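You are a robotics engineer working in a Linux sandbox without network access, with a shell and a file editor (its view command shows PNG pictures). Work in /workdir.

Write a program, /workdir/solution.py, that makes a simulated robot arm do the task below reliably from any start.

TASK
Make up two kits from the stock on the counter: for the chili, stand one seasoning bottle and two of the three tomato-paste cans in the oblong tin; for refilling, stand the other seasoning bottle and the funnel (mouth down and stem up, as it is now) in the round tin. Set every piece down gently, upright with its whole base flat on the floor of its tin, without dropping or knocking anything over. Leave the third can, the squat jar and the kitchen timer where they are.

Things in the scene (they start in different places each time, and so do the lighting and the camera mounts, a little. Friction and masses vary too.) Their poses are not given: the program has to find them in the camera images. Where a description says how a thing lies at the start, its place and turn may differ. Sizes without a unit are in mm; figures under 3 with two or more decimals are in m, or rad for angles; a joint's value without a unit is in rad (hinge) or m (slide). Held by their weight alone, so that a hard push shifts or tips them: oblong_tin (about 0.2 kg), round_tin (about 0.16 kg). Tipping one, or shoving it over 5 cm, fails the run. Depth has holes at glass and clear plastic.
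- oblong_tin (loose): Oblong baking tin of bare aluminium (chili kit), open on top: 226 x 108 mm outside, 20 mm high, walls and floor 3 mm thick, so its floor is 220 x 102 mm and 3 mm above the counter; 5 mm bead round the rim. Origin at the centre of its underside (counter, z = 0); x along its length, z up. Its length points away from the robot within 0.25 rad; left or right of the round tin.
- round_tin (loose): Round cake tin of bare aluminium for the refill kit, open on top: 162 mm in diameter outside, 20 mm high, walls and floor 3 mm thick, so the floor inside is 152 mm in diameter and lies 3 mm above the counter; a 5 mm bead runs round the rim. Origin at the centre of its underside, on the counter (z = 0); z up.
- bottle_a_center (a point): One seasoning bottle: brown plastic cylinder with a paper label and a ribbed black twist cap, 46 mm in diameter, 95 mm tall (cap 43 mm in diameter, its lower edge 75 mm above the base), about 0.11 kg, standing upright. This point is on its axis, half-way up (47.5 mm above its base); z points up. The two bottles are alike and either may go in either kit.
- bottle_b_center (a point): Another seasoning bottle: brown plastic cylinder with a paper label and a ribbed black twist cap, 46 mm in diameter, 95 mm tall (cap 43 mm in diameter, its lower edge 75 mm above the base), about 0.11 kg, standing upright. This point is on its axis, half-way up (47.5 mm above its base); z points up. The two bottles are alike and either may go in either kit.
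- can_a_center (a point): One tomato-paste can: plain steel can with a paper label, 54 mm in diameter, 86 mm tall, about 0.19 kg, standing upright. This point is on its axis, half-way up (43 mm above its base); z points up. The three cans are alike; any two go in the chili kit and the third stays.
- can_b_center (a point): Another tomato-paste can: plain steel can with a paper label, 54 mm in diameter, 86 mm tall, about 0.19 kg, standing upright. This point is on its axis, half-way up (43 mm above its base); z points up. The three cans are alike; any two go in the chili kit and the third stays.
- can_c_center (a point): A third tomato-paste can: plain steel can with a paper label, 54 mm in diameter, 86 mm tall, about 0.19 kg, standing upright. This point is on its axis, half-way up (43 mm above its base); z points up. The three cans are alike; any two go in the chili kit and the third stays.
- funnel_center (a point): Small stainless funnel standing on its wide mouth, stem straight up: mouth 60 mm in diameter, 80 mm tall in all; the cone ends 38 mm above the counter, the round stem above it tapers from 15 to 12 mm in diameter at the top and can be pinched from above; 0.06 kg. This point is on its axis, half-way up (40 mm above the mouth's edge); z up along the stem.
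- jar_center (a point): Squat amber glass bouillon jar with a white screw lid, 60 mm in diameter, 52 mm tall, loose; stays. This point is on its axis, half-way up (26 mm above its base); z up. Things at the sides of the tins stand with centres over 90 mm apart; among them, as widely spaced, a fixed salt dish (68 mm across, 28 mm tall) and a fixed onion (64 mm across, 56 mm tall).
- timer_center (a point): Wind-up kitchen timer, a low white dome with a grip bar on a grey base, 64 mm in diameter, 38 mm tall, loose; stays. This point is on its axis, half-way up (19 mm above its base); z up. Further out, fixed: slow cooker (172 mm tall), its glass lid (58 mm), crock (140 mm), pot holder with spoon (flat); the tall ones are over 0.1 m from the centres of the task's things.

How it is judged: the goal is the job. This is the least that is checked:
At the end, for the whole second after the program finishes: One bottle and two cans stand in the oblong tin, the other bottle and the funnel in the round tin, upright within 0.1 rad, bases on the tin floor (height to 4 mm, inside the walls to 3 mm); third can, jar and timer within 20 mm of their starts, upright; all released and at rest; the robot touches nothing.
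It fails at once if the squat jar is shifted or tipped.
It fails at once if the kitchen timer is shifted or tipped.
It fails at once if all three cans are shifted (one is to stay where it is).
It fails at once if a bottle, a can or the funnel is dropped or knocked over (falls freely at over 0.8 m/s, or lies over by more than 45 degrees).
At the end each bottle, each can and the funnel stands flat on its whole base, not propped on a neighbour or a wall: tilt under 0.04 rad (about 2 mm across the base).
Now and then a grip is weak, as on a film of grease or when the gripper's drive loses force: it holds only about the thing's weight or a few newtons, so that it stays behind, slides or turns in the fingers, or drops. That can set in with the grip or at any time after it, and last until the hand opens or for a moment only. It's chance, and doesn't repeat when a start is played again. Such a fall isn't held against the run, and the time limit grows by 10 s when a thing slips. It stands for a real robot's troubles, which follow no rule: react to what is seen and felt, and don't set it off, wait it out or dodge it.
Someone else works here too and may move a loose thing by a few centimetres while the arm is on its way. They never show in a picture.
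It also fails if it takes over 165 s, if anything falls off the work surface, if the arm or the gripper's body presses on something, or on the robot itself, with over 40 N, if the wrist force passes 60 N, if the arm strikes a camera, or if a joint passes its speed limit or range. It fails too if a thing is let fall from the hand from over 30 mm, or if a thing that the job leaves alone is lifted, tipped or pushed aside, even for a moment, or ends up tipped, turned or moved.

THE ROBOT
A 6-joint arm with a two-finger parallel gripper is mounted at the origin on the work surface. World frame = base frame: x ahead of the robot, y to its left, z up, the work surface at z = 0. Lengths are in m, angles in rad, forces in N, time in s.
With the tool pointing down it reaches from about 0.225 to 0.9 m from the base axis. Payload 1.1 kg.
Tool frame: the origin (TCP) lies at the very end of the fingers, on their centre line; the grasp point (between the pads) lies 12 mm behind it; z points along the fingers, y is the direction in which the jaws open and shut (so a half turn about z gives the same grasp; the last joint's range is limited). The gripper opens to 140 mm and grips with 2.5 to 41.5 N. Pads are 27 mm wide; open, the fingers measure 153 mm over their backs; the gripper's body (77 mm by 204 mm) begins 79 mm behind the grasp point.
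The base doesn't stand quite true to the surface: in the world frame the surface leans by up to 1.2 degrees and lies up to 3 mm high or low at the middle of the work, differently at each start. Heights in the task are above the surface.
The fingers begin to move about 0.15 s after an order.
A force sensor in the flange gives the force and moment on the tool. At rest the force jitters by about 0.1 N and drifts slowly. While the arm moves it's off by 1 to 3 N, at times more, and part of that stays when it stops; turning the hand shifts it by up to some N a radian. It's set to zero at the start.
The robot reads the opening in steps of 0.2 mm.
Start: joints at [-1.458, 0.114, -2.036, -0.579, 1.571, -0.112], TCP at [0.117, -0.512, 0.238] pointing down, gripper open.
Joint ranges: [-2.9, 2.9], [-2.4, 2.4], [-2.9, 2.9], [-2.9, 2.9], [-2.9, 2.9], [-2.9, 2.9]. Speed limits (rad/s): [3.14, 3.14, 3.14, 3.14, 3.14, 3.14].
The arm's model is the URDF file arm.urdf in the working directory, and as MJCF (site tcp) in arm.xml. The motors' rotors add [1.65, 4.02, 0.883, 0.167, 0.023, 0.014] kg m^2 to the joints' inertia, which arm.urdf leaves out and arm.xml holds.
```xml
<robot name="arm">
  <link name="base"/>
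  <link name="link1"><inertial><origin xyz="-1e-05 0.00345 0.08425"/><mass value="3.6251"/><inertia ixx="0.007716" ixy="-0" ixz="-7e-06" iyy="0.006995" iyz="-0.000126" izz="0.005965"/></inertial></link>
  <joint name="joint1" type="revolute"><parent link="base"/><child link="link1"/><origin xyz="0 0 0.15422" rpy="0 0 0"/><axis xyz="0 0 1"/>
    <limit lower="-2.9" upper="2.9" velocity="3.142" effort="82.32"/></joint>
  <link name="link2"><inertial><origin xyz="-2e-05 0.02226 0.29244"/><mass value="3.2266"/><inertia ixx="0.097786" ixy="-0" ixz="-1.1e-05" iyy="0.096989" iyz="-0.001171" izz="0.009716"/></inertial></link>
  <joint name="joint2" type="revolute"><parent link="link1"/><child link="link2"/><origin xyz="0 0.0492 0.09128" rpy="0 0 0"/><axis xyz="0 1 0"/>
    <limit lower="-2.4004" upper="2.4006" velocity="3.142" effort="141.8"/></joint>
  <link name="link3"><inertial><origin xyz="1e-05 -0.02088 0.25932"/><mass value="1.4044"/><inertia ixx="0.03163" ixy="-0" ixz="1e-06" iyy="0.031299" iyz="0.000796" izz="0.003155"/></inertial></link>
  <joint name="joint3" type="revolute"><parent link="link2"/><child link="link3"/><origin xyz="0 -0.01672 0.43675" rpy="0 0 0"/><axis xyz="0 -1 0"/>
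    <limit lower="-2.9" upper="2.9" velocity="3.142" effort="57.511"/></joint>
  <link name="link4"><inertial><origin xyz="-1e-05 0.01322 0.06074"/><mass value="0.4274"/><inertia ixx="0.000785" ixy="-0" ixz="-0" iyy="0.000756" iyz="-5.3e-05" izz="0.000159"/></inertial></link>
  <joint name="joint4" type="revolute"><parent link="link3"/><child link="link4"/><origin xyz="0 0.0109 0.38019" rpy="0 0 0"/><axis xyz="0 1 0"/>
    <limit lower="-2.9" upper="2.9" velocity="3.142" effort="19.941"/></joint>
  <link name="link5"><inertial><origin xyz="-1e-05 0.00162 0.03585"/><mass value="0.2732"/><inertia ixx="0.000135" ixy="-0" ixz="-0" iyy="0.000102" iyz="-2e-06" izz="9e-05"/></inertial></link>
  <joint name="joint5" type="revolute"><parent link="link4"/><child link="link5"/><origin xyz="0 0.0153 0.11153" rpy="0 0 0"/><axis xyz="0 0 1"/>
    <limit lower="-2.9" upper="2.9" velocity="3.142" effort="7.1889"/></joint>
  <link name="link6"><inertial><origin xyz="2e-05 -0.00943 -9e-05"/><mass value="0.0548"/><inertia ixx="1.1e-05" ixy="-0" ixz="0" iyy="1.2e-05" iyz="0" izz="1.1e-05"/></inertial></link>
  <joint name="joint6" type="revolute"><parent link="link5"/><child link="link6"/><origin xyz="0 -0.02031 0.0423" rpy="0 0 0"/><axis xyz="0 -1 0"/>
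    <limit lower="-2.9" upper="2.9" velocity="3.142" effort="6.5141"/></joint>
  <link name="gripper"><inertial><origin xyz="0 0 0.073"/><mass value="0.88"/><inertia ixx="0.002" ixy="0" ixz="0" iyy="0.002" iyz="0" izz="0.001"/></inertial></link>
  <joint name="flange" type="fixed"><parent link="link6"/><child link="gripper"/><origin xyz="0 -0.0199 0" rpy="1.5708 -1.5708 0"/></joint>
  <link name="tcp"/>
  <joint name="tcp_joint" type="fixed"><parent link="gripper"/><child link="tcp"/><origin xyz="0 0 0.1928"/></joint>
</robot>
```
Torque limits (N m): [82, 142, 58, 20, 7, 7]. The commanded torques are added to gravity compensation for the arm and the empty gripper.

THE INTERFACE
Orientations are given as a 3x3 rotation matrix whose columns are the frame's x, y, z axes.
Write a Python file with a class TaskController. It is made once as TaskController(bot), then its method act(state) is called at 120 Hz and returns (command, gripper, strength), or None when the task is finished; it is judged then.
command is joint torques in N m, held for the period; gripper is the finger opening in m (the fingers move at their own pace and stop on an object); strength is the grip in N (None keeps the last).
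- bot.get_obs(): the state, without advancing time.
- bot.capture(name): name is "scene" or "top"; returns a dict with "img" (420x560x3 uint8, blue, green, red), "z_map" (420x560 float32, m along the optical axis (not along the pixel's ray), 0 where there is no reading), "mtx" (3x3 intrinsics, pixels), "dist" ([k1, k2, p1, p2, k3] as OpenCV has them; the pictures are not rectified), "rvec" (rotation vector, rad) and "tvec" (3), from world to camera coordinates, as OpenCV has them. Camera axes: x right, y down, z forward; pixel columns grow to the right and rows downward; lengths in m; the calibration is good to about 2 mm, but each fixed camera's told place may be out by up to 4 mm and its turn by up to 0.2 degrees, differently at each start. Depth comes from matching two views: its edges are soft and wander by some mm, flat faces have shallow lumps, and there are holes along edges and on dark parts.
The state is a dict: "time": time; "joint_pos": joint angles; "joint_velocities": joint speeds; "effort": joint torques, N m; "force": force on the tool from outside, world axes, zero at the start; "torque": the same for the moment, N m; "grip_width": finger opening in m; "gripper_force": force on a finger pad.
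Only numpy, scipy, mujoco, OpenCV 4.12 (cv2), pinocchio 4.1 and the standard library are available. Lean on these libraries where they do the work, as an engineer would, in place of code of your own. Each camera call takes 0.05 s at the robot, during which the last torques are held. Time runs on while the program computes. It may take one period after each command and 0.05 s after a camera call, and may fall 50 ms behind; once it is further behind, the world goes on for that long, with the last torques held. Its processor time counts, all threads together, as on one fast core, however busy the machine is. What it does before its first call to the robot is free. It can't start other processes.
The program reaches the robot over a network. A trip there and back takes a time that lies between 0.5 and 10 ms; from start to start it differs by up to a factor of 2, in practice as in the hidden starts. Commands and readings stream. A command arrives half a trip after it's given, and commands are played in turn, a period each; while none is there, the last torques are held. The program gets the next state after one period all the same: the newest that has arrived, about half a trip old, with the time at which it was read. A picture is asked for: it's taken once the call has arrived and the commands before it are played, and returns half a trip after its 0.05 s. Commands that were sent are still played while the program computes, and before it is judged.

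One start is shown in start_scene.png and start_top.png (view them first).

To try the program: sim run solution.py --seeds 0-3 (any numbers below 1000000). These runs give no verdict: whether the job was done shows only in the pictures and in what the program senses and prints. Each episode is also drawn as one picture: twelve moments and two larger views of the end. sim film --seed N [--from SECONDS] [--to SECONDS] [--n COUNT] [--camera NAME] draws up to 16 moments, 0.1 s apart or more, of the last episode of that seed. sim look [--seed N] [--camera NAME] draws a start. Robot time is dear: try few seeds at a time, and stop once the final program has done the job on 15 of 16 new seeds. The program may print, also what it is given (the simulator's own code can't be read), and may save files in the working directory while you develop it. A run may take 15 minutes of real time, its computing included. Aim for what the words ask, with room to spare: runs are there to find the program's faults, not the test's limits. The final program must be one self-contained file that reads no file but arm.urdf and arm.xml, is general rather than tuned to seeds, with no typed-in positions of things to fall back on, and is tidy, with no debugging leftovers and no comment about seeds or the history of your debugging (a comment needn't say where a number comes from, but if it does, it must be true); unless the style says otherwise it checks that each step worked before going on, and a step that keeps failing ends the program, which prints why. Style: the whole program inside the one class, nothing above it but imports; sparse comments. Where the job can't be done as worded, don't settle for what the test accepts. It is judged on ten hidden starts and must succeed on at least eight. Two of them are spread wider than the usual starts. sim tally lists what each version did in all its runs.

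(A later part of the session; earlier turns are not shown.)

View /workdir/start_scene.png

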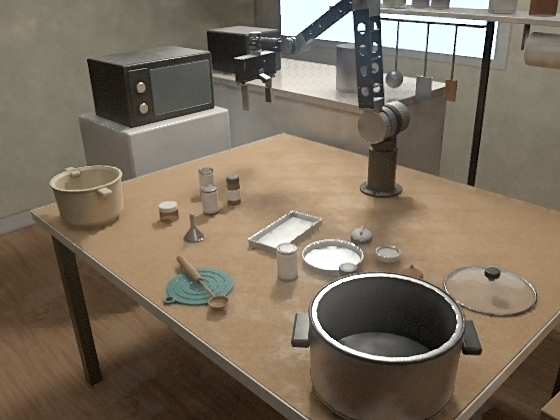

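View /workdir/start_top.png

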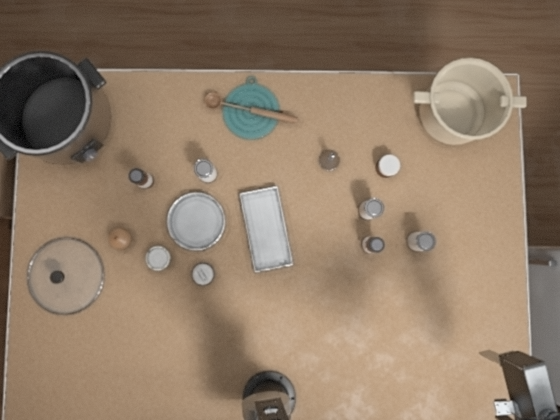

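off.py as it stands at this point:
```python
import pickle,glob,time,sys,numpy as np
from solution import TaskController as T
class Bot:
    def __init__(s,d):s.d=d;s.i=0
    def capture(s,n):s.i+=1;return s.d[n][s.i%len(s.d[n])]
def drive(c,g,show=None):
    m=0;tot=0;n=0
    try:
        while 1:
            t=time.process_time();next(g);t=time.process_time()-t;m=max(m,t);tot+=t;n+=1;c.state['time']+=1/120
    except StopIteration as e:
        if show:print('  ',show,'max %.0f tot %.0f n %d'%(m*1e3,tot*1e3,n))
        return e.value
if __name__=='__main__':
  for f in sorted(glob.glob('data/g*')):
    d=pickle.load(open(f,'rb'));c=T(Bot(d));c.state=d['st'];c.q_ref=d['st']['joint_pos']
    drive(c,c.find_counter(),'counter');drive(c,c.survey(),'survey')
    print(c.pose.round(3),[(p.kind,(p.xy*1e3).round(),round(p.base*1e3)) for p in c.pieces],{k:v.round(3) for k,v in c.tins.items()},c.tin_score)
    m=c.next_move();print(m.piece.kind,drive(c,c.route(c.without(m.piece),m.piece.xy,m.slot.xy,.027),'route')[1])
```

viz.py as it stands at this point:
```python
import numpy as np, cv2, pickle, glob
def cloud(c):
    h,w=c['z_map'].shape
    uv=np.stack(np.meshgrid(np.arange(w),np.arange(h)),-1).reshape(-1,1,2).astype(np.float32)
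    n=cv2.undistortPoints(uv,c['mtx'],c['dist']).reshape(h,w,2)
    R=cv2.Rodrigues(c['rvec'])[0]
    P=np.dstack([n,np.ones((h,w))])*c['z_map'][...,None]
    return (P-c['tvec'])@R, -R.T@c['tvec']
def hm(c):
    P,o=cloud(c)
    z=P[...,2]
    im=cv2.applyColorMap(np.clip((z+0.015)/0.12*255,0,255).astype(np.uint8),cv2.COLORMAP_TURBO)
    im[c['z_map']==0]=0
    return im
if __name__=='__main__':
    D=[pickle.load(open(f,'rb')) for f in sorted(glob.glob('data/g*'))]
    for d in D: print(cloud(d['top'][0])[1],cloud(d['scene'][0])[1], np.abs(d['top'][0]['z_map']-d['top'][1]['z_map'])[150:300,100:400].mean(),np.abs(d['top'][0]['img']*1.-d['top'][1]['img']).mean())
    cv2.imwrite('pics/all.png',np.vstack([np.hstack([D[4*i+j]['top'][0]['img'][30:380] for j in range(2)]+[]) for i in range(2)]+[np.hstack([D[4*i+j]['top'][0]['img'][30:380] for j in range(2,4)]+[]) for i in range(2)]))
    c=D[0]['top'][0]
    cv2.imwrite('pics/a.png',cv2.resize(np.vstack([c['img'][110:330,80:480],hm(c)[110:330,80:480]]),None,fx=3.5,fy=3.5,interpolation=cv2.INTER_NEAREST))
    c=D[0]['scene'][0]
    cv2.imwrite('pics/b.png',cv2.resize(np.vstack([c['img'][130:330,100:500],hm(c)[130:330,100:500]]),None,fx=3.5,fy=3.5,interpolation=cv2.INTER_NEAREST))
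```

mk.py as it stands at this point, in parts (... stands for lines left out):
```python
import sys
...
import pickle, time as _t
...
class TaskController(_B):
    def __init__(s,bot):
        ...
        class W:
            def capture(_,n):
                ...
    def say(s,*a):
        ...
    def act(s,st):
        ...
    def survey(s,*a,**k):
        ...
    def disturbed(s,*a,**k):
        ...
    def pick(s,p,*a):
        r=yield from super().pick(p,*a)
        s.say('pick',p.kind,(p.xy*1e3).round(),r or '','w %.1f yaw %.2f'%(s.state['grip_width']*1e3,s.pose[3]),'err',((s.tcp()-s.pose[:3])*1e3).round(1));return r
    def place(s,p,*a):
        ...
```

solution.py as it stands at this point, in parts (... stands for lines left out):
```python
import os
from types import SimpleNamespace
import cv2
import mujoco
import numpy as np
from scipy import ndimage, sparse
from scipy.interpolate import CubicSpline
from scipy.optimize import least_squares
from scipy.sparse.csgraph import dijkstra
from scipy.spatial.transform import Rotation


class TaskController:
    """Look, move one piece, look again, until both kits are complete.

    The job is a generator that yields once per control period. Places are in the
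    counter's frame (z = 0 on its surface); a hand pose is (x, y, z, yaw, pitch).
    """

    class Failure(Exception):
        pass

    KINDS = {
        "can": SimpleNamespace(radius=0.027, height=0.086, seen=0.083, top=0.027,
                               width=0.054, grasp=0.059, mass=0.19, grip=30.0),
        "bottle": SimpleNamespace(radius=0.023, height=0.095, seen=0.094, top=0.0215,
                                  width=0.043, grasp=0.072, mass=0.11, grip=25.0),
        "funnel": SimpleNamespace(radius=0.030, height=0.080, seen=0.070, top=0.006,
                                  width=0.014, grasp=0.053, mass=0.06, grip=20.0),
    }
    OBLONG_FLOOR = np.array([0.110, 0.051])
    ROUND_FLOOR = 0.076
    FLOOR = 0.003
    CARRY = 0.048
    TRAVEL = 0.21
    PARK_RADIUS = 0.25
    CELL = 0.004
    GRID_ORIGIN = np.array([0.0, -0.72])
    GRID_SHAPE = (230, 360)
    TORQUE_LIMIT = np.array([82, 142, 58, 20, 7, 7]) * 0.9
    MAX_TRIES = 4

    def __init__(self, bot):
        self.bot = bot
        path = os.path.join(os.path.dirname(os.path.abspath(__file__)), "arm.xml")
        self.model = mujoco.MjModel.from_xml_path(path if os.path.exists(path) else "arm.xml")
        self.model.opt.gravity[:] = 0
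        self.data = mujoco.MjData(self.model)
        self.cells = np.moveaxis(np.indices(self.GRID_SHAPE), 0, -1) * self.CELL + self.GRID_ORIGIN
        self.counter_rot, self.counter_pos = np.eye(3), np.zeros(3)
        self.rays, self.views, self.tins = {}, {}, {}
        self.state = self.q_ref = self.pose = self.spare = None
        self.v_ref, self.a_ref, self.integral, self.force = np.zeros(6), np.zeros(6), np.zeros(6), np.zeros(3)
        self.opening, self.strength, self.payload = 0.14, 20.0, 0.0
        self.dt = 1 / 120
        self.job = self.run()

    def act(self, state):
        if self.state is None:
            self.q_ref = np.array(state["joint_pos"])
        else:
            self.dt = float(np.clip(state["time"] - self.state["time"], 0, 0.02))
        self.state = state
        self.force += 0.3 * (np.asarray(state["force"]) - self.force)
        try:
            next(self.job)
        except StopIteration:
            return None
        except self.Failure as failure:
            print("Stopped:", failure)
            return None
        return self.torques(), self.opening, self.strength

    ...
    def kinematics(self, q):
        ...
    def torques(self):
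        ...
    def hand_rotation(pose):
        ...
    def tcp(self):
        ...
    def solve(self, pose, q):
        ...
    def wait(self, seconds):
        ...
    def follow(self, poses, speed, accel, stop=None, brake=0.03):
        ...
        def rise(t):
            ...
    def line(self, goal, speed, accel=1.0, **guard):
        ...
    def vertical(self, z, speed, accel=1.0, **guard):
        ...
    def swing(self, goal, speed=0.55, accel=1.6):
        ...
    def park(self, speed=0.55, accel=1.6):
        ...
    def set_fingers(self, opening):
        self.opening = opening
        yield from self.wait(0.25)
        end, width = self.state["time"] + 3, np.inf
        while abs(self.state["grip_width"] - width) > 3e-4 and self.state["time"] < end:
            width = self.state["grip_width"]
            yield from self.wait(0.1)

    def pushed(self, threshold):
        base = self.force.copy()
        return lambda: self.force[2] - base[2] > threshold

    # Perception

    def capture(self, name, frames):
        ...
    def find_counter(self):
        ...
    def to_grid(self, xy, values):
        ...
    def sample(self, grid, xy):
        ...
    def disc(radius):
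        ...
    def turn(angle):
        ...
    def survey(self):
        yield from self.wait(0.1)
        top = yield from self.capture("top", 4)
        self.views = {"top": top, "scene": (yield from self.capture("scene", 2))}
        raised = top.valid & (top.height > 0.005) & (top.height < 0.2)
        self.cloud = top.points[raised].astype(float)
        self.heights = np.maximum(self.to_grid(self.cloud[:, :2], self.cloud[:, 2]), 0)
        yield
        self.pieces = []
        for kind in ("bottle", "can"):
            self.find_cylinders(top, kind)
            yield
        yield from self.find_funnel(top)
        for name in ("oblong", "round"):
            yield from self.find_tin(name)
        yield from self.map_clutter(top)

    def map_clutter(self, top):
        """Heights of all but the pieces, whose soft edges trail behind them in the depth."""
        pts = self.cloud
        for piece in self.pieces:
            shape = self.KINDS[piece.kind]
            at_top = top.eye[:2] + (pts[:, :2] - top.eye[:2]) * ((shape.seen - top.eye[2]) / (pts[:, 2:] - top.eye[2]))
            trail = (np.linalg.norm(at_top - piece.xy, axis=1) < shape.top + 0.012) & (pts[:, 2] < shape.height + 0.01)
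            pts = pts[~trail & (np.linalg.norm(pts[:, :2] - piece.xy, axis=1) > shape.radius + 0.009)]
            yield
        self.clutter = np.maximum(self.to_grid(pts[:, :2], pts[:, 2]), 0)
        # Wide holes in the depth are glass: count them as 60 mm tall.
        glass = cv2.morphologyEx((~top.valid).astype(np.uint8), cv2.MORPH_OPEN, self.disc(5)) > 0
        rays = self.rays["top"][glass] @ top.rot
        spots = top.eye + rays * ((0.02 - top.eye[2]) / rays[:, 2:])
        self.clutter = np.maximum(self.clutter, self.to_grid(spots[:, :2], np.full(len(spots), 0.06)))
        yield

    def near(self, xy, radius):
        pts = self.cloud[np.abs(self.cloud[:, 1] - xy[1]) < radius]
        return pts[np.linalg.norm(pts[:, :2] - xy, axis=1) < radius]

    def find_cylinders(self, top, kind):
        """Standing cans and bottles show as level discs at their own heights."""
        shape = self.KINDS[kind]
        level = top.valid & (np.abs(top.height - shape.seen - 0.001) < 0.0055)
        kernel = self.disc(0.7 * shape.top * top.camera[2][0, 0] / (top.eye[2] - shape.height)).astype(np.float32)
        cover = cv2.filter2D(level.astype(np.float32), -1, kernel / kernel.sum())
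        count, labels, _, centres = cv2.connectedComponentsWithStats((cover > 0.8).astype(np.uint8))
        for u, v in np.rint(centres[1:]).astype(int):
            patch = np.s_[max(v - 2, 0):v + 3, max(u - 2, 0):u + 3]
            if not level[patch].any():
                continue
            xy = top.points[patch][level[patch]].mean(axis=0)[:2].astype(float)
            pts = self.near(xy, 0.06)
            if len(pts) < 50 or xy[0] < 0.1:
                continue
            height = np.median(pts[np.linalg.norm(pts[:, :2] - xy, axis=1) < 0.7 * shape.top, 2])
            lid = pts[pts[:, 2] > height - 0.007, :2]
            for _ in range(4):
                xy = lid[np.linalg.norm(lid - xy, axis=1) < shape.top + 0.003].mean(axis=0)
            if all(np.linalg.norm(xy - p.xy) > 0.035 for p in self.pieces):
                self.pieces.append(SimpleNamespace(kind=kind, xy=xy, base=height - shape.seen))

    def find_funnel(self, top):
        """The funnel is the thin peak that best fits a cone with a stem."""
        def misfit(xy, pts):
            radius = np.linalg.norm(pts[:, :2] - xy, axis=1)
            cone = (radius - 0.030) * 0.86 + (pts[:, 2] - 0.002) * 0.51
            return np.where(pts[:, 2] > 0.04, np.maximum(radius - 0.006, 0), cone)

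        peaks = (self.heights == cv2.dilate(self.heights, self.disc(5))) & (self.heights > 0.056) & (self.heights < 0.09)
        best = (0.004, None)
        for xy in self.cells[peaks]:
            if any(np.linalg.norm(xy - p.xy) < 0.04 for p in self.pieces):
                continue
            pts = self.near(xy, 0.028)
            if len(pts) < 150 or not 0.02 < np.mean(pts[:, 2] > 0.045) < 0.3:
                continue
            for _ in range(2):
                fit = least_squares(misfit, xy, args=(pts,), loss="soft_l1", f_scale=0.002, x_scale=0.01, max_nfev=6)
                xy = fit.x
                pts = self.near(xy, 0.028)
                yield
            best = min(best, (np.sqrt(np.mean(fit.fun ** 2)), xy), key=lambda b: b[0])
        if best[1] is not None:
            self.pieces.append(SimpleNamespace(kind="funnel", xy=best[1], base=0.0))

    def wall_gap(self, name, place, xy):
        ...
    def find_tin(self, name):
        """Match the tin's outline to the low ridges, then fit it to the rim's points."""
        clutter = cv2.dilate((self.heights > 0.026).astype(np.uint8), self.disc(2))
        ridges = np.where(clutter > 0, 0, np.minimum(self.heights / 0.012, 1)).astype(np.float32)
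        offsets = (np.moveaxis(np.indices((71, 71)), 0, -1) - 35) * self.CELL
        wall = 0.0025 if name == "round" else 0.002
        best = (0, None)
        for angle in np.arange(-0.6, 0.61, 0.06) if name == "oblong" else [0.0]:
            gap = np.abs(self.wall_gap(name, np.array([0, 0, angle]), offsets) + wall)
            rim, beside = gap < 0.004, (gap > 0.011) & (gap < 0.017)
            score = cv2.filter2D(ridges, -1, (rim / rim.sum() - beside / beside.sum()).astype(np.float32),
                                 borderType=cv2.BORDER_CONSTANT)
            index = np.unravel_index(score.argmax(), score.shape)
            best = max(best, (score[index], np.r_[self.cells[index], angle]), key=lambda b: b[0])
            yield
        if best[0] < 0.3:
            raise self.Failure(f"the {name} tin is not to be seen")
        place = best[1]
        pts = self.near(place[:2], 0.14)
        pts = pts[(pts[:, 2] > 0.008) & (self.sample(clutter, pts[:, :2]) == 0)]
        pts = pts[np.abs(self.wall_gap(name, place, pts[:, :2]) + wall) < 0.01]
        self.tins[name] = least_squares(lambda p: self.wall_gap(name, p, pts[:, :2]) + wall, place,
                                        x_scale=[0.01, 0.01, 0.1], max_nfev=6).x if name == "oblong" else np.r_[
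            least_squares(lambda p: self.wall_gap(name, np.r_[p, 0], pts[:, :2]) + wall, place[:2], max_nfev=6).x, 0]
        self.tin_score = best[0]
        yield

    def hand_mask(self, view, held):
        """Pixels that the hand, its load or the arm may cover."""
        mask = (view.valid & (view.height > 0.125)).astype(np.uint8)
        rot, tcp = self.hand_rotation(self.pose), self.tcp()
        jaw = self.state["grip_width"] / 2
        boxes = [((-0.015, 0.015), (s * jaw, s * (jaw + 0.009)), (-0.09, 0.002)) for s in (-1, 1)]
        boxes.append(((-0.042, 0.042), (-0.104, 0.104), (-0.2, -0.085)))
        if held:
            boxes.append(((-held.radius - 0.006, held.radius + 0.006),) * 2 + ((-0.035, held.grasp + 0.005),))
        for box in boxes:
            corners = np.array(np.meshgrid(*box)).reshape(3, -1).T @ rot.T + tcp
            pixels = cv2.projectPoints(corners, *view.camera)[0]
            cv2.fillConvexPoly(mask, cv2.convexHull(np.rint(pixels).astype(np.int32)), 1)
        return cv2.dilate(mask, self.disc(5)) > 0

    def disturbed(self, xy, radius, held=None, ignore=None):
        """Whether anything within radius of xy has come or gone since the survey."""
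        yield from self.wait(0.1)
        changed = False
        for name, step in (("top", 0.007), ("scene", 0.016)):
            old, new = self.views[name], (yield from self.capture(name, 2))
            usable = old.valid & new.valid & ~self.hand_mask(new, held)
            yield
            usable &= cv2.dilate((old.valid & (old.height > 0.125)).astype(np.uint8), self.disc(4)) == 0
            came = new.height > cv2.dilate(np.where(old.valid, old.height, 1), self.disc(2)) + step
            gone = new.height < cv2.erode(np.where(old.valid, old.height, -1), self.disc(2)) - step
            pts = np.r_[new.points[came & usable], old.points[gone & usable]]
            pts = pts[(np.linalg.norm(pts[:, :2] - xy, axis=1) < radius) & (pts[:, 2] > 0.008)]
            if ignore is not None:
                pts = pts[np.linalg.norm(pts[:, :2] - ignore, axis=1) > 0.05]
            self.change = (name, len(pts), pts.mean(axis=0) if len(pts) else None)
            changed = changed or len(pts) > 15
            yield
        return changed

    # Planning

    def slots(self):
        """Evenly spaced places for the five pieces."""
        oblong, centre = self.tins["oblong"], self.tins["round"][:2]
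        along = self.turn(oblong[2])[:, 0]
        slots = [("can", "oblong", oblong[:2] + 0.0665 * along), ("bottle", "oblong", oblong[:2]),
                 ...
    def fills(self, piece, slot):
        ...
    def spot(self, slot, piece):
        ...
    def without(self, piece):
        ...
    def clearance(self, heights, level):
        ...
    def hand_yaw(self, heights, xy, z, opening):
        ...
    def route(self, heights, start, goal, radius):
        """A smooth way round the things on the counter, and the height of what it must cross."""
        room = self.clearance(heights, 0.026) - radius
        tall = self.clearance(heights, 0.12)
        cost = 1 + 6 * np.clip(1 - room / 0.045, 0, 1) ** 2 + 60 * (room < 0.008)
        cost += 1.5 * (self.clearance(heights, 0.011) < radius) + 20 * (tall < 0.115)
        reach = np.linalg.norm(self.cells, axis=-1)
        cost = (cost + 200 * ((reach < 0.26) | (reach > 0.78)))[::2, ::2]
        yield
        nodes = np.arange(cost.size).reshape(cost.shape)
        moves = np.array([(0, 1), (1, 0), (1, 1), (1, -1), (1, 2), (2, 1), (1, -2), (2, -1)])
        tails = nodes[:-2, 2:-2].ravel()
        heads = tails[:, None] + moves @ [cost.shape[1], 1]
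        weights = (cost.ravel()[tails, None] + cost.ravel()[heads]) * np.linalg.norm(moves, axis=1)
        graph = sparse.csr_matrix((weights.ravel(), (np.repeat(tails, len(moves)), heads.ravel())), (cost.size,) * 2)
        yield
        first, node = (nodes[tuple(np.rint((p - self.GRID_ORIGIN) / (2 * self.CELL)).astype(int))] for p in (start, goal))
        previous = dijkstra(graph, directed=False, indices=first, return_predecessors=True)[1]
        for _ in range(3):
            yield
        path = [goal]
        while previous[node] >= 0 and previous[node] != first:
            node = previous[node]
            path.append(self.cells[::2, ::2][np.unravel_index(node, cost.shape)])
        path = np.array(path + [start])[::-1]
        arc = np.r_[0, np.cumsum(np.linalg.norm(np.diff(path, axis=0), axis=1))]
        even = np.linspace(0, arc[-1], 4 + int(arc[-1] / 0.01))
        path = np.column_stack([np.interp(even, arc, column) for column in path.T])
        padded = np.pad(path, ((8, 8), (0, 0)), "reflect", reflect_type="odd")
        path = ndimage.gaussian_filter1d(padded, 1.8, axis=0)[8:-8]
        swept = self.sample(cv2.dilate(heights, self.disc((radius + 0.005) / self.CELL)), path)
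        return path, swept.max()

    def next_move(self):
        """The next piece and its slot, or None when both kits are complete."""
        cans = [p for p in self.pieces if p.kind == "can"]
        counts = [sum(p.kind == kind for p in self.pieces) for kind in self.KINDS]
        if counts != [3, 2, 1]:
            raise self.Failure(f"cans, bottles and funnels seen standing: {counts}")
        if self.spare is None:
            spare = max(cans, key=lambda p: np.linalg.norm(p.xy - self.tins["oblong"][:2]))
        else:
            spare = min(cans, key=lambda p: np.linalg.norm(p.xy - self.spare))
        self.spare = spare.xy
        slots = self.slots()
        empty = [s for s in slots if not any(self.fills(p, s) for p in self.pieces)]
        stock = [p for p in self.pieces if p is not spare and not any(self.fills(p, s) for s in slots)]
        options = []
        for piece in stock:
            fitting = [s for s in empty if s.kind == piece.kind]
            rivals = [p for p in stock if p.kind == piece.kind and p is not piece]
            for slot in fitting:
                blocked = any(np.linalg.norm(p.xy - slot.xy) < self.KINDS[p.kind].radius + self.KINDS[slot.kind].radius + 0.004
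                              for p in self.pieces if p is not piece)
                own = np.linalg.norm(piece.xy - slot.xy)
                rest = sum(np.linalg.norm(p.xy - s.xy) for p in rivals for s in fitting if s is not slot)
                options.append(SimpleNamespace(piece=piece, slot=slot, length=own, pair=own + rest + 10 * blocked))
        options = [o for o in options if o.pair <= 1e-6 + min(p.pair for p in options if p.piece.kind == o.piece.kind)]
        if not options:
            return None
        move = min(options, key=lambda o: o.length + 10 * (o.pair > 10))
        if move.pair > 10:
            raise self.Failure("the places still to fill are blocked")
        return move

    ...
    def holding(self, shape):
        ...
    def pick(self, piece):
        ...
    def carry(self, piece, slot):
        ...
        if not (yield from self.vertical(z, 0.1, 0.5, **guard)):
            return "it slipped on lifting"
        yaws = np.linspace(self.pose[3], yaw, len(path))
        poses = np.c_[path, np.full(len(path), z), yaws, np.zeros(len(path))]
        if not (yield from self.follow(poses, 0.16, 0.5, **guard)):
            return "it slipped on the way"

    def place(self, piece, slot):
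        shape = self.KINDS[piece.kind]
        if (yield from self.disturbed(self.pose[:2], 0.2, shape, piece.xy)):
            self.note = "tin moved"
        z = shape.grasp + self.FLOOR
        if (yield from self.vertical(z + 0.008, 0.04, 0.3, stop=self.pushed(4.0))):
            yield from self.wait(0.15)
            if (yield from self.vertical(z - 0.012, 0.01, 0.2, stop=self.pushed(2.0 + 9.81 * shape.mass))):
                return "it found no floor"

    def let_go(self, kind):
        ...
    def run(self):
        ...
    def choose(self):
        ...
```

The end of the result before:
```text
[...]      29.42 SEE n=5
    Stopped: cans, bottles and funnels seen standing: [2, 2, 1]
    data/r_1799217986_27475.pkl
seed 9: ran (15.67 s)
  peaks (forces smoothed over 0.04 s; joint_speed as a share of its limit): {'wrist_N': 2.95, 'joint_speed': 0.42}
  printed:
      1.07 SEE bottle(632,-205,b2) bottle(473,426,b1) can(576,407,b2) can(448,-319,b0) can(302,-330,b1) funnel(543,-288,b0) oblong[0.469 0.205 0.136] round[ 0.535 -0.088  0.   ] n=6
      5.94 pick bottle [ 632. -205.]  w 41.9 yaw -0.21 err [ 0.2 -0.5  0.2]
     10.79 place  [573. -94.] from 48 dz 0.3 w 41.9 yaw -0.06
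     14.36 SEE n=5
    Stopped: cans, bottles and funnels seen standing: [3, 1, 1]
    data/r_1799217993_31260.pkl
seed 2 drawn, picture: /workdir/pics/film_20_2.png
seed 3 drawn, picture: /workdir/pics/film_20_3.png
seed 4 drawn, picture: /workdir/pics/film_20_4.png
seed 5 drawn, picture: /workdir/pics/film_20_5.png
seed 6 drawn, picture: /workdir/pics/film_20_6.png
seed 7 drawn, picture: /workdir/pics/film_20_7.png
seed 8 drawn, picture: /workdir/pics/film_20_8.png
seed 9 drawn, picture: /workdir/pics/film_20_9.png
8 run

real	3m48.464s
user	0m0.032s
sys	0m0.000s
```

```bash
cd /workdir; cat > lib.py <<'E'
from off import *
from viz import hm
import cv2
def load(tag):
    f=glob.glob('data/r_*%s.pkl'%tag)[0];d=pickle.load(open(f,'rb'))
    d['shots']=sum([pickle.load(open(g,'rb')) for g in sorted(glob.glob(f+'.*'))],[]);return d
def surveys(d):
    out=[];prev=None
    for t,n,ph,c in d['shots']:
        if ph=='survey':
            if prev is None or t-prev>1.0:out.append(dict(t=t,top=[],scene=[]))
            out[-1][n].append(c);prev=t
    return out
def ctl(d,sv):
    c=T(Bot(sv));c.state=dict(time=0.);c.counter_rot,c.counter_pos=d['rot'],d['pos'];return c
E
cat > t1.py <<'E'
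from lib import *
ims=[]
for tag in sys.argv[1:]:
    d=load(tag);sv=surveys(d)[-1];c=ctl(d,sv);drive(c,c.survey());print([(p.kind,p.xy.round(3),round(p.base,4)) for p in c.pieces])
    v=c.views['top'];h=cv2.applyColorMap(np.clip((v.height-.06)/.045*255,0,255).astype(np.uint8),cv2.COLORMAP_TURBO);h[~v.valid]=0
    ims.append(cv2.resize(np.hstack([v.image[130:300,60:460],h[130:300,60:460]]),None,fx=2,fy=2,interpolation=0))
cv2.imwrite('pics/a.png',np.vstack(ims))
E
python t1.py 12062 12063 27475 31260
```

View /workdir/pics/a.png

```text
[('bottle', array([0.475, 0.34 ]), np.float64(0.0017)), ('bottle', array([0.426, 0.066]), np.float64(0.0035)), ('can', array([ 0.568, -0.34 ]), np.float64(0.0004)), ('can', array([0.491, 0.061]), np.float64(0.0046)), ('funnel', array([0.406, 0.22 ]), 0.0)]
[('bottle', array([ 0.639, -0.004]), np.float64(0.0039)), ('bottle', array([ 0.593, -0.194]), np.float64(0.0033)), ('can', array([0.498, 0.485]), np.float64(0.001)), ('can', array([0.474, 0.393]), np.float64(0.001)), ('funnel', array([ 0.57 , -0.003]), 0.0)]
[('bottle', array([0.536, 0.192]), np.float64(0.0045)), ('bottle', array([ 0.54 , -0.275]), np.float64(0.0016)), ('can', array([ 0.51 , -0.443]), np.float64(0.0007)), ('can', array([ 0.388, -0.311]), np.float64(0.0013)), ('funnel', array([0.371, 0.4  ]), 0.0)]
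[('bottle', array([0.473, 0.427]), np.float64(0.0007)), ('can', array([0.576, 0.407]), np.float64(0.002)), ('can', array([ 0.449, -0.32 ]), np.float64(0.0002)), ('can', array([ 0.302, -0.33 ]), np.float64(0.0003)), ('funnel', array([ 0.543, -0.288]), 0.0)]
```

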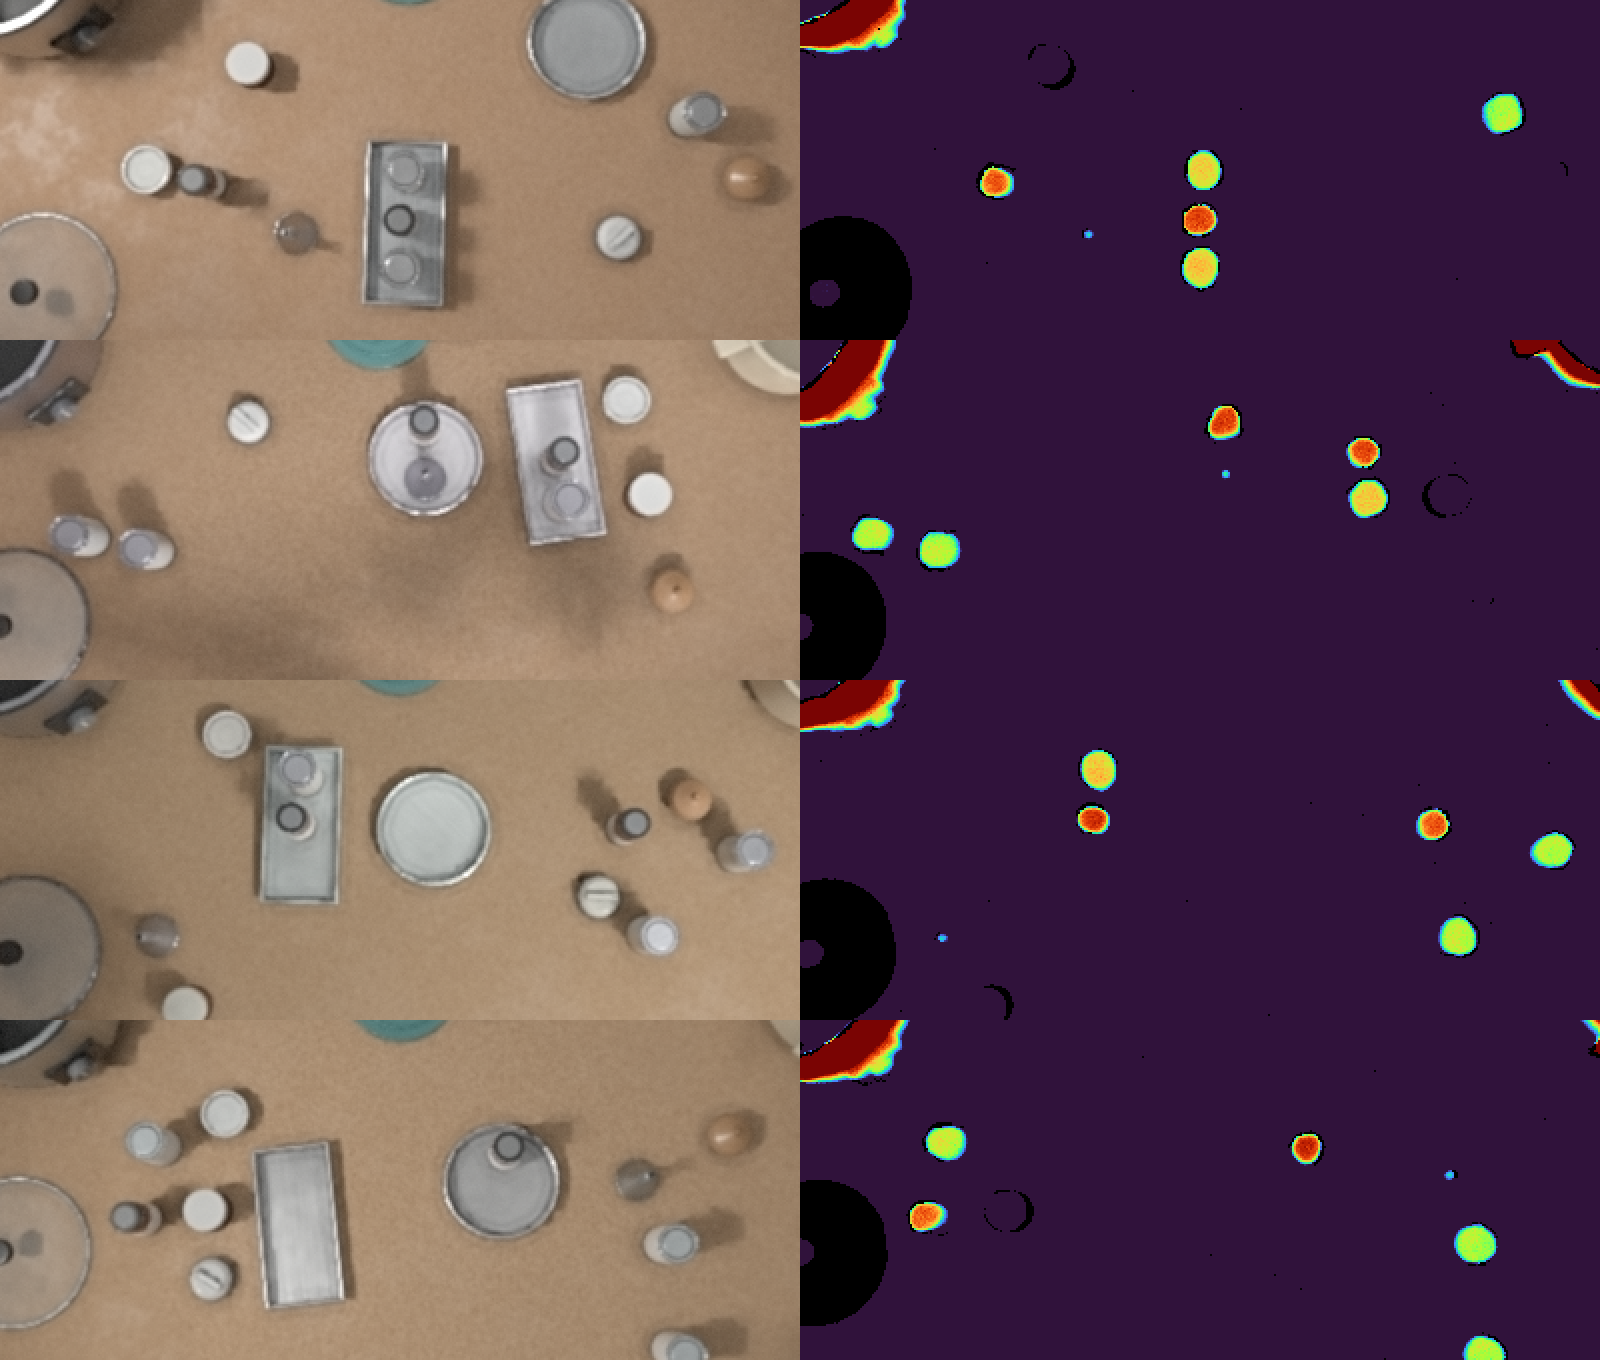

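```bash
cd /workdir; cat > plot.py <<'E'
import numpy as np,cv2,pickle,glob,sys
def plot(tag,t0,t1):
    L=pickle.load(open(glob.glob('data/r_*%s.pkl'%tag)[0],'rb'))['log'];L=L[(L[:,0]>t0)&(L[:,0]<t1)]
    rows=[('F',L[:,31:34]),('T',L[:,34:37]),('w,z mm',np.c_[L[:,37],L[:,41]]*1e3),('gf',L[:,38:39]),('err mm',(L[:,39:42]-L[:,42:45])*1e3)]
    ims=[]
    for n,Y in rows:
        im=np.full((130,800,3),255,np.uint8);lo,hi=Y.min(),Y.max()+1e-6
        for t in np.arange(np.ceil(t0),t1):x=int((t-t0)/(t1-t0)*800);cv2.line(im,(x,0),(x,130),(220,)*3);cv2.putText(im,'%d'%t,(x,125),0,.35,(0,0,0))
        y=int(125-(0-lo)/(hi-lo)*120);cv2.line(im,(0,y),(800,y),(200,)*3)
        for k in range(Y.shape[1]):cv2.polylines(im,[np.c_[(L[:,0]-t0)/(t1-t0)*800,125-(Y[:,k]-lo)/(hi-lo)*120].astype(np.int32)],False,[(0,0,255),(0,160,0),(255,0,0)][k])
        cv2.putText(im,'%s %s [%.2f,%.2f]'%(tag,n,lo,hi),(5,12),0,.45,(0,0,0));im[-1]=0;ims.append(im)
    return np.vstack(ims)
a=sys.argv[1:];P=[plot(a[i],float(a[i+1]),float(a[i+2])) for i in range(0,len(a),3)]
if len(P)%2:P.append(P[0]*0)
cv2.imwrite('pics/a.png',np.vstack([np.hstack(P[i:i+2]) for i in range(0,len(P),2)]))
E
python plot.py 12062 38 48 12067 64 70 23288 5 23 26485 61 67
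```

View /workdir/pics/a.png

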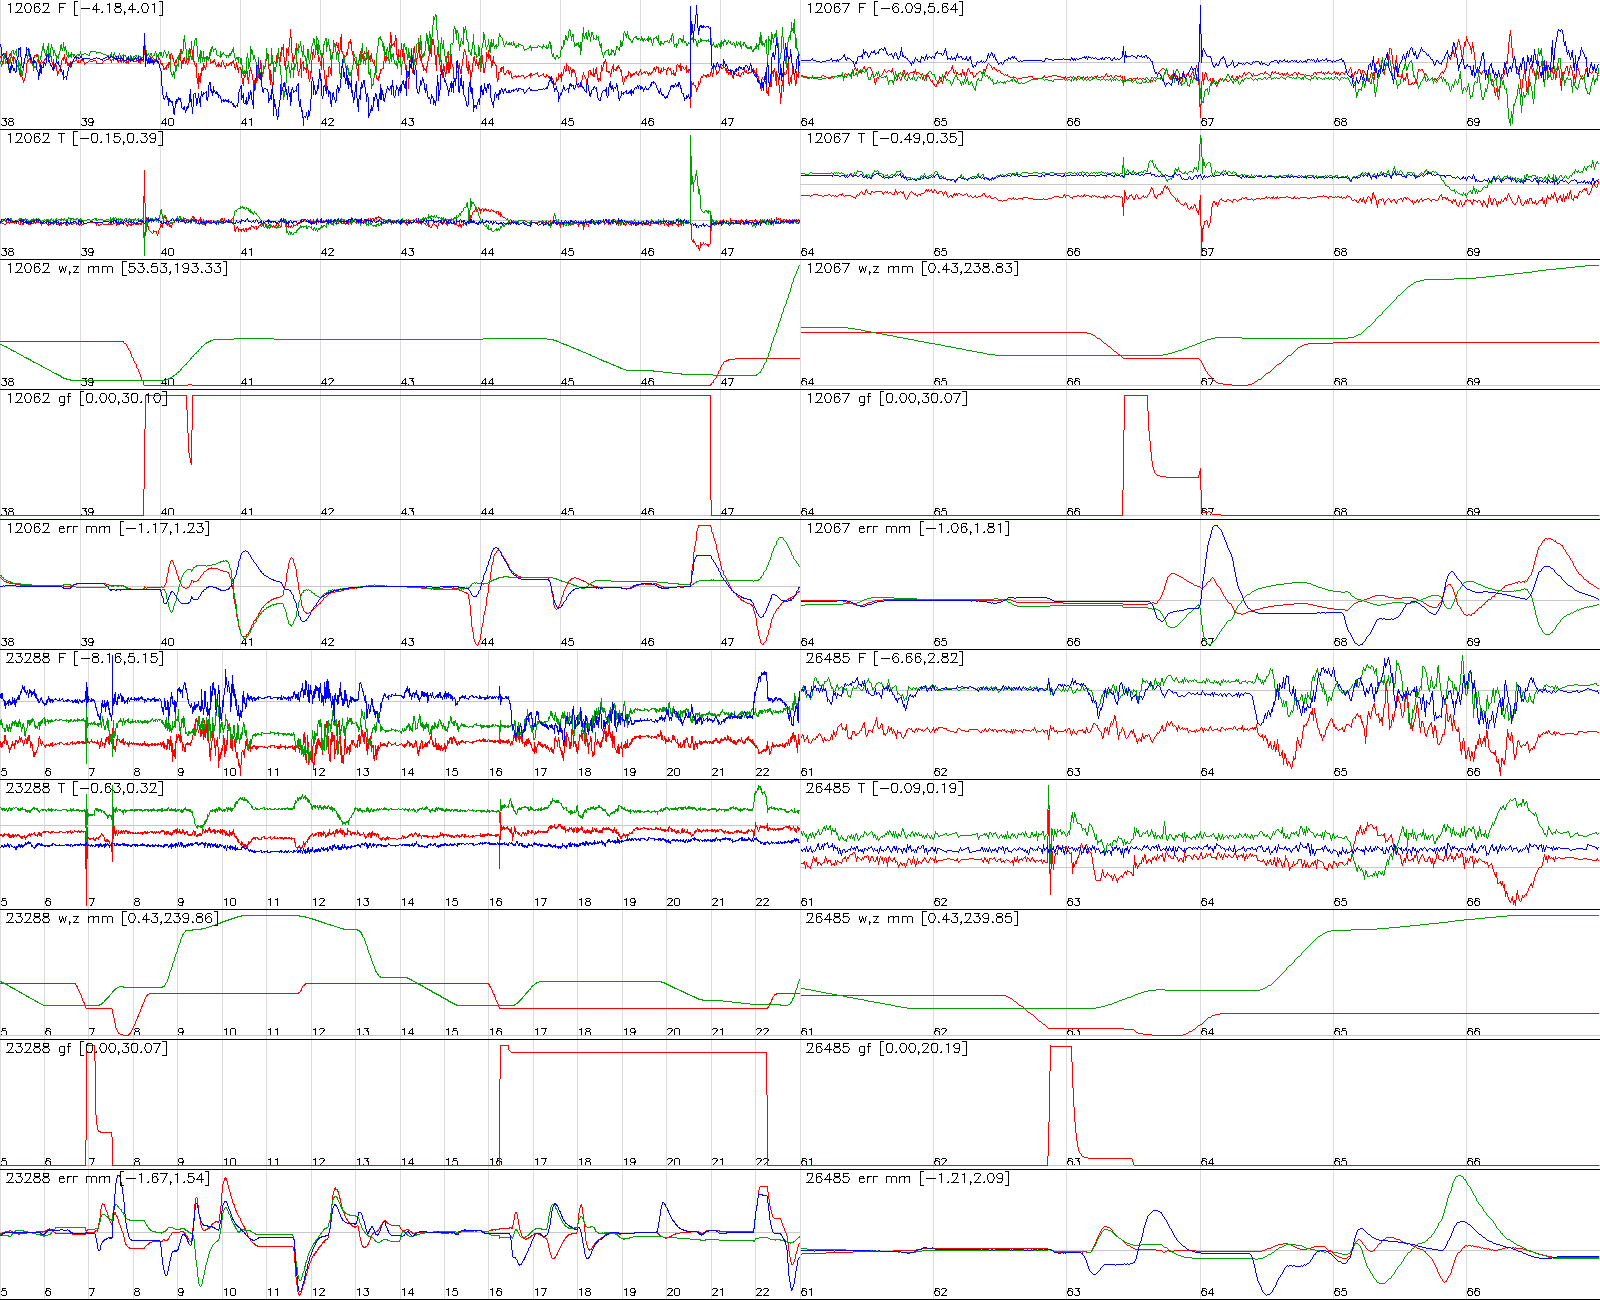

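```bash
cd /workdir; python - <<'E'
s=open('solution.py').read()
def cut(a,b,new):
    global s
    i=s.index(a);j=s.index(b,i) if b else len(s)
    s=s[:i]+new+s[j:]
def rep(a,b):
    global s
    assert s.count(a)==1,a
    s=s.replace(a,b)

cut("    def park(","    def pushed(",'''    def park(self, other_side=False, speed=0.55, accel=1.6):
        """Clear the cameras' view of the work."""
        if self.pose[2] < self.TRAVEL:
            yield from self.vertical(self.TRAVEL, speed / 2, accel)
        bearing = np.arctan2(self.pose[1], self.pose[0])
        side = np.clip(abs(bearing), 0.9, 1.3) * (1 if (bearing > 0) != other_side else -1)
        xy = self.PARK_RADIUS * np.array([np.cos(side), np.sin(side)])
        yield from self.swing(np.r_[xy, self.TRAVEL + 0.03, 0, 0], speed, accel)

    def set_fingers(self, opening, speed=0.06):
        self.opening = self.state["grip_width"]
        while self.opening != opening and (opening > self.opening or self.state["gripper_force"] < 1):
            self.opening = float(np.clip(opening, self.opening - speed * self.dt, self.opening + speed * self.dt))
            yield
        self.opening = opening
        yield from self.wait(0.2)
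        end, width = self.state["time"] + 3, np.inf
        while abs(self.state["grip_width"] - width) > 3e-4 and self.state["time"] < end:
            width = self.state["grip_width"]
            yield from self.wait(0.1)

''')
cut("        self.pieces = []\n","    def map_clutter",'''        for name in ("oblong", "round"):
            yield from self.find_tin(name)
        self.pieces = []
        yield from self.find_cylinders(top)
        yield from self.find_funnel()
        yield from self.map_clutter(top)

''')
cut("    def find_cylinders","        \"\"\"The funnel is",'''    def ground(self, xy):
        inside = any(self.wall_gap(name, place, xy) > 0 for name, place in self.tins.items())
        return self.FLOOR if inside else 0.0

    def find_cylinders(self, top):
        """Standing cans and bottles show as level discs, told apart by their heights."""
        level = top.valid & (top.height > 0.077) & (top.height < 0.106)
        kernel = self.disc(0.015 * top.camera[2][0, 0] / (top.eye[2] - 0.09)).astype(np.float32)
        cover = cv2.filter2D(level.astype(np.float32), -1, kernel / kernel.sum())
        centres = cv2.connectedComponentsWithStats((cover > 0.92).astype(np.uint8))[3]
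        for u, v in np.rint(centres[1:]).astype(int):
            yield
            patch = np.s_[max(v - 2, 0):v + 3, max(u - 2, 0):u + 3]
            if not level[patch].any():
                continue
            *xy, height = top.points[patch][level[patch]].mean(axis=0).astype(float)
            pts = self.near(xy, 0.05)
            kind = min(("can", "bottle"), key=lambda k: abs(self.KINDS[k].seen + self.ground(xy) - height))
            shape, lid = self.KINDS[kind], pts[pts[:, 2] > height - 0.007]
            if len(lid) < 60 or pts[:, 2].max() > 0.12:
                continue
            for _ in range(4):
                xy = lid[np.linalg.norm(lid[:, :2] - xy, axis=1) < shape.top + 0.003, :2].mean(axis=0)
            lid = pts[np.linalg.norm(pts[:, :2] - xy, axis=1) < 0.65 * shape.top]
            plane = np.linalg.lstsq(np.c_[lid[:, :2] - xy, np.ones(len(lid))], lid[:, 2], rcond=None)[0]
            if np.hypot(*plane[:2]) < 0.17 and all(np.linalg.norm(xy - p.xy) > 0.035 for p in self.pieces):
                self.pieces.append(SimpleNamespace(kind=kind, xy=xy, slope=np.hypot(*plane[:2]), base=plane[2] - shape.seen))

    def find_funnel(self):
''')
cut("        self.tins[name] = least_squares","    def hand_mask",'''        fit = least_squares(lambda p: np.r_[self.wall_gap(name, p, pts[:, :2]) + wall, 1e-3 * (p[2] - place[2])],
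                            place, x_scale=[0.01, 0.01, 0.1], max_nfev=6)
        self.tins[name] = fit.x
        yield

''')
cut("    def disturbed(","    # Planning",'''    def disturbed(self, places, radius, held=None):
        """Whether anything near the places has come or gone since the survey, the held piece aside."""
        yield from self.wait(0.1)
        for name, step in (("top", 0.007), ("scene", 0.016)):
            old, new = self.views[name], (yield from self.capture(name, 2))
            usable = old.valid & new.valid & ~self.hand_mask(new, held and self.KINDS[held.kind])
            yield
            usable &= cv2.dilate((old.valid & (old.height > 0.125)).astype(np.uint8), self.disc(4)) == 0
            came, gone = (a.points[usable & (a.height > cv2.dilate(np.where(b.valid, b.height, 1), self.disc(2)) + step)]
                          for a, b in ((new, old), (old, new)))
            if held:
                gone = gone[np.linalg.norm(gone[:, :2] - held.xy, axis=1) > 0.08]
            pts = np.r_[came, gone]
            pts = pts[(pts[:, 2] > 0.008) & (pts[:, 0] > 0.1)]
            self.change = (name, np.sum(KDTree(places).query(pts[:, :2])[0] < radius), pts.mean(axis=0) if len(pts) else None)
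            if np.sum(KDTree(places).query(pts[:, :2])[0] < radius) > 15:
                return True
            yield
        return False

''')
rep("from scipy.spatial.transform","from scipy.spatial import KDTree\nfrom scipy.spatial.transform")
rep('''        swept = self.sample(cv2.dilate(heights, self.disc((radius + 0.005) / self.CELL)), path)
        return path, swept.max()''','''        return path, self.sample(cv2.dilate(heights, self.disc((radius + 0.004) / self.CELL)), path)''')
rep("and the height of what it must cross","and the heights of what lies under it")
cut("    def next_move(","        slots = self.slots()\n        empty",'''    def awkwardness(self, can):
        room = self.hand_yaw(self.without(can), can.xy, self.KINDS["can"].grasp, 0.09)[1]
        return np.linalg.norm(can.xy - self.tins["oblong"][:2]) + (room < 0.012)

    def next_move(self):
        """The next piece and its slot, or None when both kits are complete."""
        cans = [p for p in self.pieces if p.kind == "can"]
        if self.spare is None:
            spare = max(cans, key=self.awkwardness)
        else:
            spare = min(cans, key=lambda p: np.linalg.norm(p.xy - self.spare))
        self.spare = spare.xy
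''')
cut("    # The job",None,'''    # The job: each step returns what went wrong, or None.

    def holding(self, shape):
        return self.state["grip_width"] > shape.width - 0.006

    def firm(self, shape):
        return self.holding(shape) and self.state["gripper_force"] > 0.5 * shape.grip

    def pick(self, piece, slot):
        shape, heights = self.KINDS[piece.kind], self.without(piece)
        z = shape.grasp + self.ground(piece.xy)
        for extra in (0.05, 0.036, 0.024, 0.016):
            opening = max(shape.width, 0.03) + extra
            yaw, room = self.hand_yaw(heights, piece.xy, z, opening)
            yield
            if room > 0.016:
                break
        if room < 0.004:
            raise self.Failure(f"there is no room for the hand at the {piece.kind}")
        path, _ = yield from self.route(heights, piece.xy, slot.xy, shape.radius)
        self.opening, self.strength = opening, shape.grip
        yield from self.swing(np.r_[piece.xy, self.TRAVEL, yaw, 0])
        yield from self.vertical(0.115, 0.25, 1.5)
        if (yield from self.disturbed(path, 0.13)):
            return "something has moved"
        if not (yield from self.vertical(z, 0.05, 0.4, stop=self.pushed(4.0))):
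            return "a finger met something"
        if (yield from self.disturbed(path, 0.13)):
            return "something has moved"
        yield from self.set_fingers(0.0)
        if abs(self.state["grip_width"] - shape.width) > 0.005 or not self.firm(shape):
            return "the grip is not sound"

    def carry(self, piece, slot):
        """Take the piece to just above its slot, low and round the other things."""
        shape, heights = self.KINDS[piece.kind], self.without(piece)
        goal = self.spot(slot, piece)
        yaw, _ = self.hand_yaw(heights, goal, shape.grasp, shape.width + 0.03)
        yield
        path, under = yield from self.route(heights, self.pose[:2], goal, shape.radius)
        z = max(self.pose[2], shape.grasp + max(self.CARRY, under.max() + 0.028))
        clear = ndimage.maximum_filter1d(under, 4, origin=-2, mode="nearest") < 0.009
        weakened = False

        def give_up():
            nonlocal weakened
            weakened = weakened or not self.firm(shape)
            here = np.argmin(np.linalg.norm(path - self.pose[:2], axis=1))
            return not self.holding(shape) or (weakened and clear[here])

        self.payload = shape.mass
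        poses = np.c_[path, np.full(len(path), z), np.linspace(self.pose[3], yaw, len(path)), np.zeros(len(path))]
        if ((yield from self.vertical(z, 0.1, 0.5, stop=lambda: not self.firm(shape), brake=0.08))
                and (yield from self.follow(poses, 0.16, 0.5, stop=give_up, brake=0.2))):
            return None
        if not self.holding(shape):
            return "it slipped from the fingers"
        yield from self.lower(shape)
        return "the grip weakened"

    def lower(self, shape):
        """Feel for the ground; returns how much too high the piece came to rest."""
        z = shape.grasp + self.ground(self.pose[:2])
        if self.pose[2] > z + 0.06:
            yield from self.vertical(z + 0.045, 0.12, 0.6, stop=self.pushed(6.0))
        if self.pose[2] < z + 0.007 or (yield from self.vertical(z + 0.007, 0.04, 0.3, stop=self.pushed(4.0))):
            yield from self.wait(0.1)
            yield from self.vertical(z - 0.007, 0.01, 0.2, stop=self.pushed(1.5 + 9.81 * shape.mass))
        return self.tcp()[2] - z

    def deliver(self, piece, slot):
        """Carry and set down; if the tin seems to have moved, step back and find it again."""
        shape = self.KINDS[piece.kind]
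        for last in (False, False, True):
            problem = yield from self.carry(piece, slot)
            if problem:
                return problem
            moved = self.firm(shape) and (yield from self.disturbed([self.tins[slot.tin][:2]], 0.16, piece))
            if not self.holding(shape):
                return "it slipped from the fingers"
            if not moved or last:
                early = (yield from self.lower(shape)) > 0.01
                # Meeting the floor early is to be expected of a piece that has slid in the fingers.
                if not early or self.least_grip < 0.7 * shape.grip or last:
                    return None
            yield from self.park(speed=0.35, accel=0.8)
            yield from self.survey()
            if not self.holding(shape):
                return "it slipped from the fingers"
            free = [s for s in self.slots() if (s.kind, s.tin) == (slot.kind, slot.tin) and not self.blocked(s, piece)]
            if not free:
                raise self.Failure(f"the place for the {piece.kind} is taken")
            slot = min(free, key=lambda s: np.linalg.norm(s.xy - slot.xy))

    def let_go(self, shape):
        self.payload = 0.0
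        if self.opening == 0:
            yield from self.set_fingers(shape.width + 0.026, 0.1)

    def take_stock(self):
        for attempt in range(3):
            yield from self.survey()
            counts = {kind: sum(p.kind == kind for p in self.pieces) for kind in self.KINDS}
            if all(counts[kind] == shape.count for kind, shape in self.KINDS.items()):
                return
            yield from self.park(other_side=attempt == 1)
        raise self.Failure(f"not every piece is seen standing: {counts}")

    def run(self):
        yield from self.find_counter()
        setbacks = 0
        while True:
            yield from self.take_stock()
            move = self.next_move()
            if move is None:
                print("Both kits are complete.")
                return
            if setbacks >= self.MAX_TRIES:
                raise self.Failure(f"{setbacks} tries in a row failed")
            problem = yield from self.pick(move.piece, move.slot)
            self.least_grip = self.state["gripper_force"]
            problem = problem or (yield from self.deliver(move.piece, move.slot))
            if problem:
                print(f"{move.piece.kind}: {problem}")
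            setbacks = setbacks + 1 if problem else 0
            yield from self.let_go(self.KINDS[move.piece.kind])
            yield from self.park()
''')
rep('''                blocked = any(np.linalg.norm(p.xy - slot.xy) < self.KINDS[p.kind].radius + self.KINDS[slot.kind].radius + 0.004
                              for p in self.pieces if p is not piece)
''','''                blocked = self.blocked(slot, piece)
''')
rep("    def spot(",'''    def blocked(self, slot, piece):
        return any(np.linalg.norm(p.xy - slot.xy) < self.KINDS[p.kind].radius + self.KINDS[slot.kind].radius + 0.003
                   for p in self.pieces if p is not piece)

    def spot(''')
rep('"can": SimpleNamespace(','"can": SimpleNamespace(count=3, ');rep('"bottle": SimpleNamespace(','"bottle": SimpleNamespace(count=2, ');rep('"funnel": SimpleNamespace(','"funnel": SimpleNamespace(count=1, ')
rep("        self.dt = 1 / 120\n","        self.dt, self.least_grip = 1 / 120, 0.0\n")
rep("        try:\n            next(self.job)",'        self.least_grip = min(self.least_grip, state["gripper_force"])\n        try:\n            next(self.job)')
rep("MAX_TRIES = 4","MAX_TRIES = 5")
open('solution.py','w').write(s)

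m=open('mk.py').read()
a=m.index("    def place(s");b=m.index("KEEP=%s\n")
m=m[:a]+'''    def lower(s,sh,*a):
        z=s.pose[2]
        r=yield from super().lower(sh,*a)
        s.say('lower',(s.tcp()[:2]*1e3).round(),'from %.0f dz %.1f w %.1f'%((z-sh.grasp)*1e3,r*1e3,s.state['grip_width']*1e3),'least %.1f'%s.least_grip);return r
'''+m[b:]
m=m.replace("""'w %.1f yaw %.2f'%(s.state['grip_width']*1e3,s.pose[3]),'err',((s.tcp()-s.pose[:3])*1e3).round(1))""","""'w %.1f'%(s.state['grip_width']*1e3))""")
open('mk.py','w').write(m)
E
cat > t2.py <<'E'
from lib import *
import os
sl=[];bs=[]
for f in sorted(glob.glob('data/r_*.pkl')):
    d=load(f[:-4].split('_')[-1]);r=[]
    for sv in surveys(d):
        c=ctl(d,sv);drive(c,c.survey());r.append(''.join(sorted(p.kind[0] for p in c.pieces)))
        sl+=[p.slope for p in c.pieces if p.kind!='funnel'];bs+=[p.base-c.ground(p.xy) for p in c.pieces if p.kind!='funnel']
    print(f,r)
print(np.percentile(sl,[50,90,99,100]),np.percentile(bs,[0,1,50,99,100]))
E
OMP_NUM_THREADS=1 python t2.py
```

```text
data/r_1799217901_12062.pkl ['bbcccf', 'bbcccf', 'bbcccf', 'bbcccf', 'bbcccf']
data/r_1799217921_12063.pkl ['bbcccf', 'bbcccf', 'bbcccf', 'bbcccf', 'bbcccf']
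data/r_1799217930_12061.pkl ['bbcccf', 'bbcccf', 'bbcccf', 'bbcccf', 'bbcccf', 'bbcccf']
data/r_1799217959_12067.pkl ['bbcccf', 'bbcccf', 'bbcccf', 'bbcccf', 'bbcccf', 'bbcccf', 'bbcccf']
data/r_1799217986_27475.pkl ['bbcccf', 'bbcccf', 'bbcccf']
data/r_1799217993_31260.pkl ['bbcccf', 'bbcccf']
data/r_1799218035_23288.pkl ['bbcccf', 'bbcccf', 'bbcccf', 'bbcccf', 'bbcccf', 'bbcccf', 'bbcccf']
data/r_1799218063_26485.pkl ['bbcccf', 'bbcccf', 'bbcccf', 'bbcccf', 'bbcccf', 'bbcccf', 'bbcccf']
[0.06329253 0.11184715 0.14219797 0.15632224] [-0.00186447 -0.0011435   0.00097387  0.00271023  0.00294573]
```

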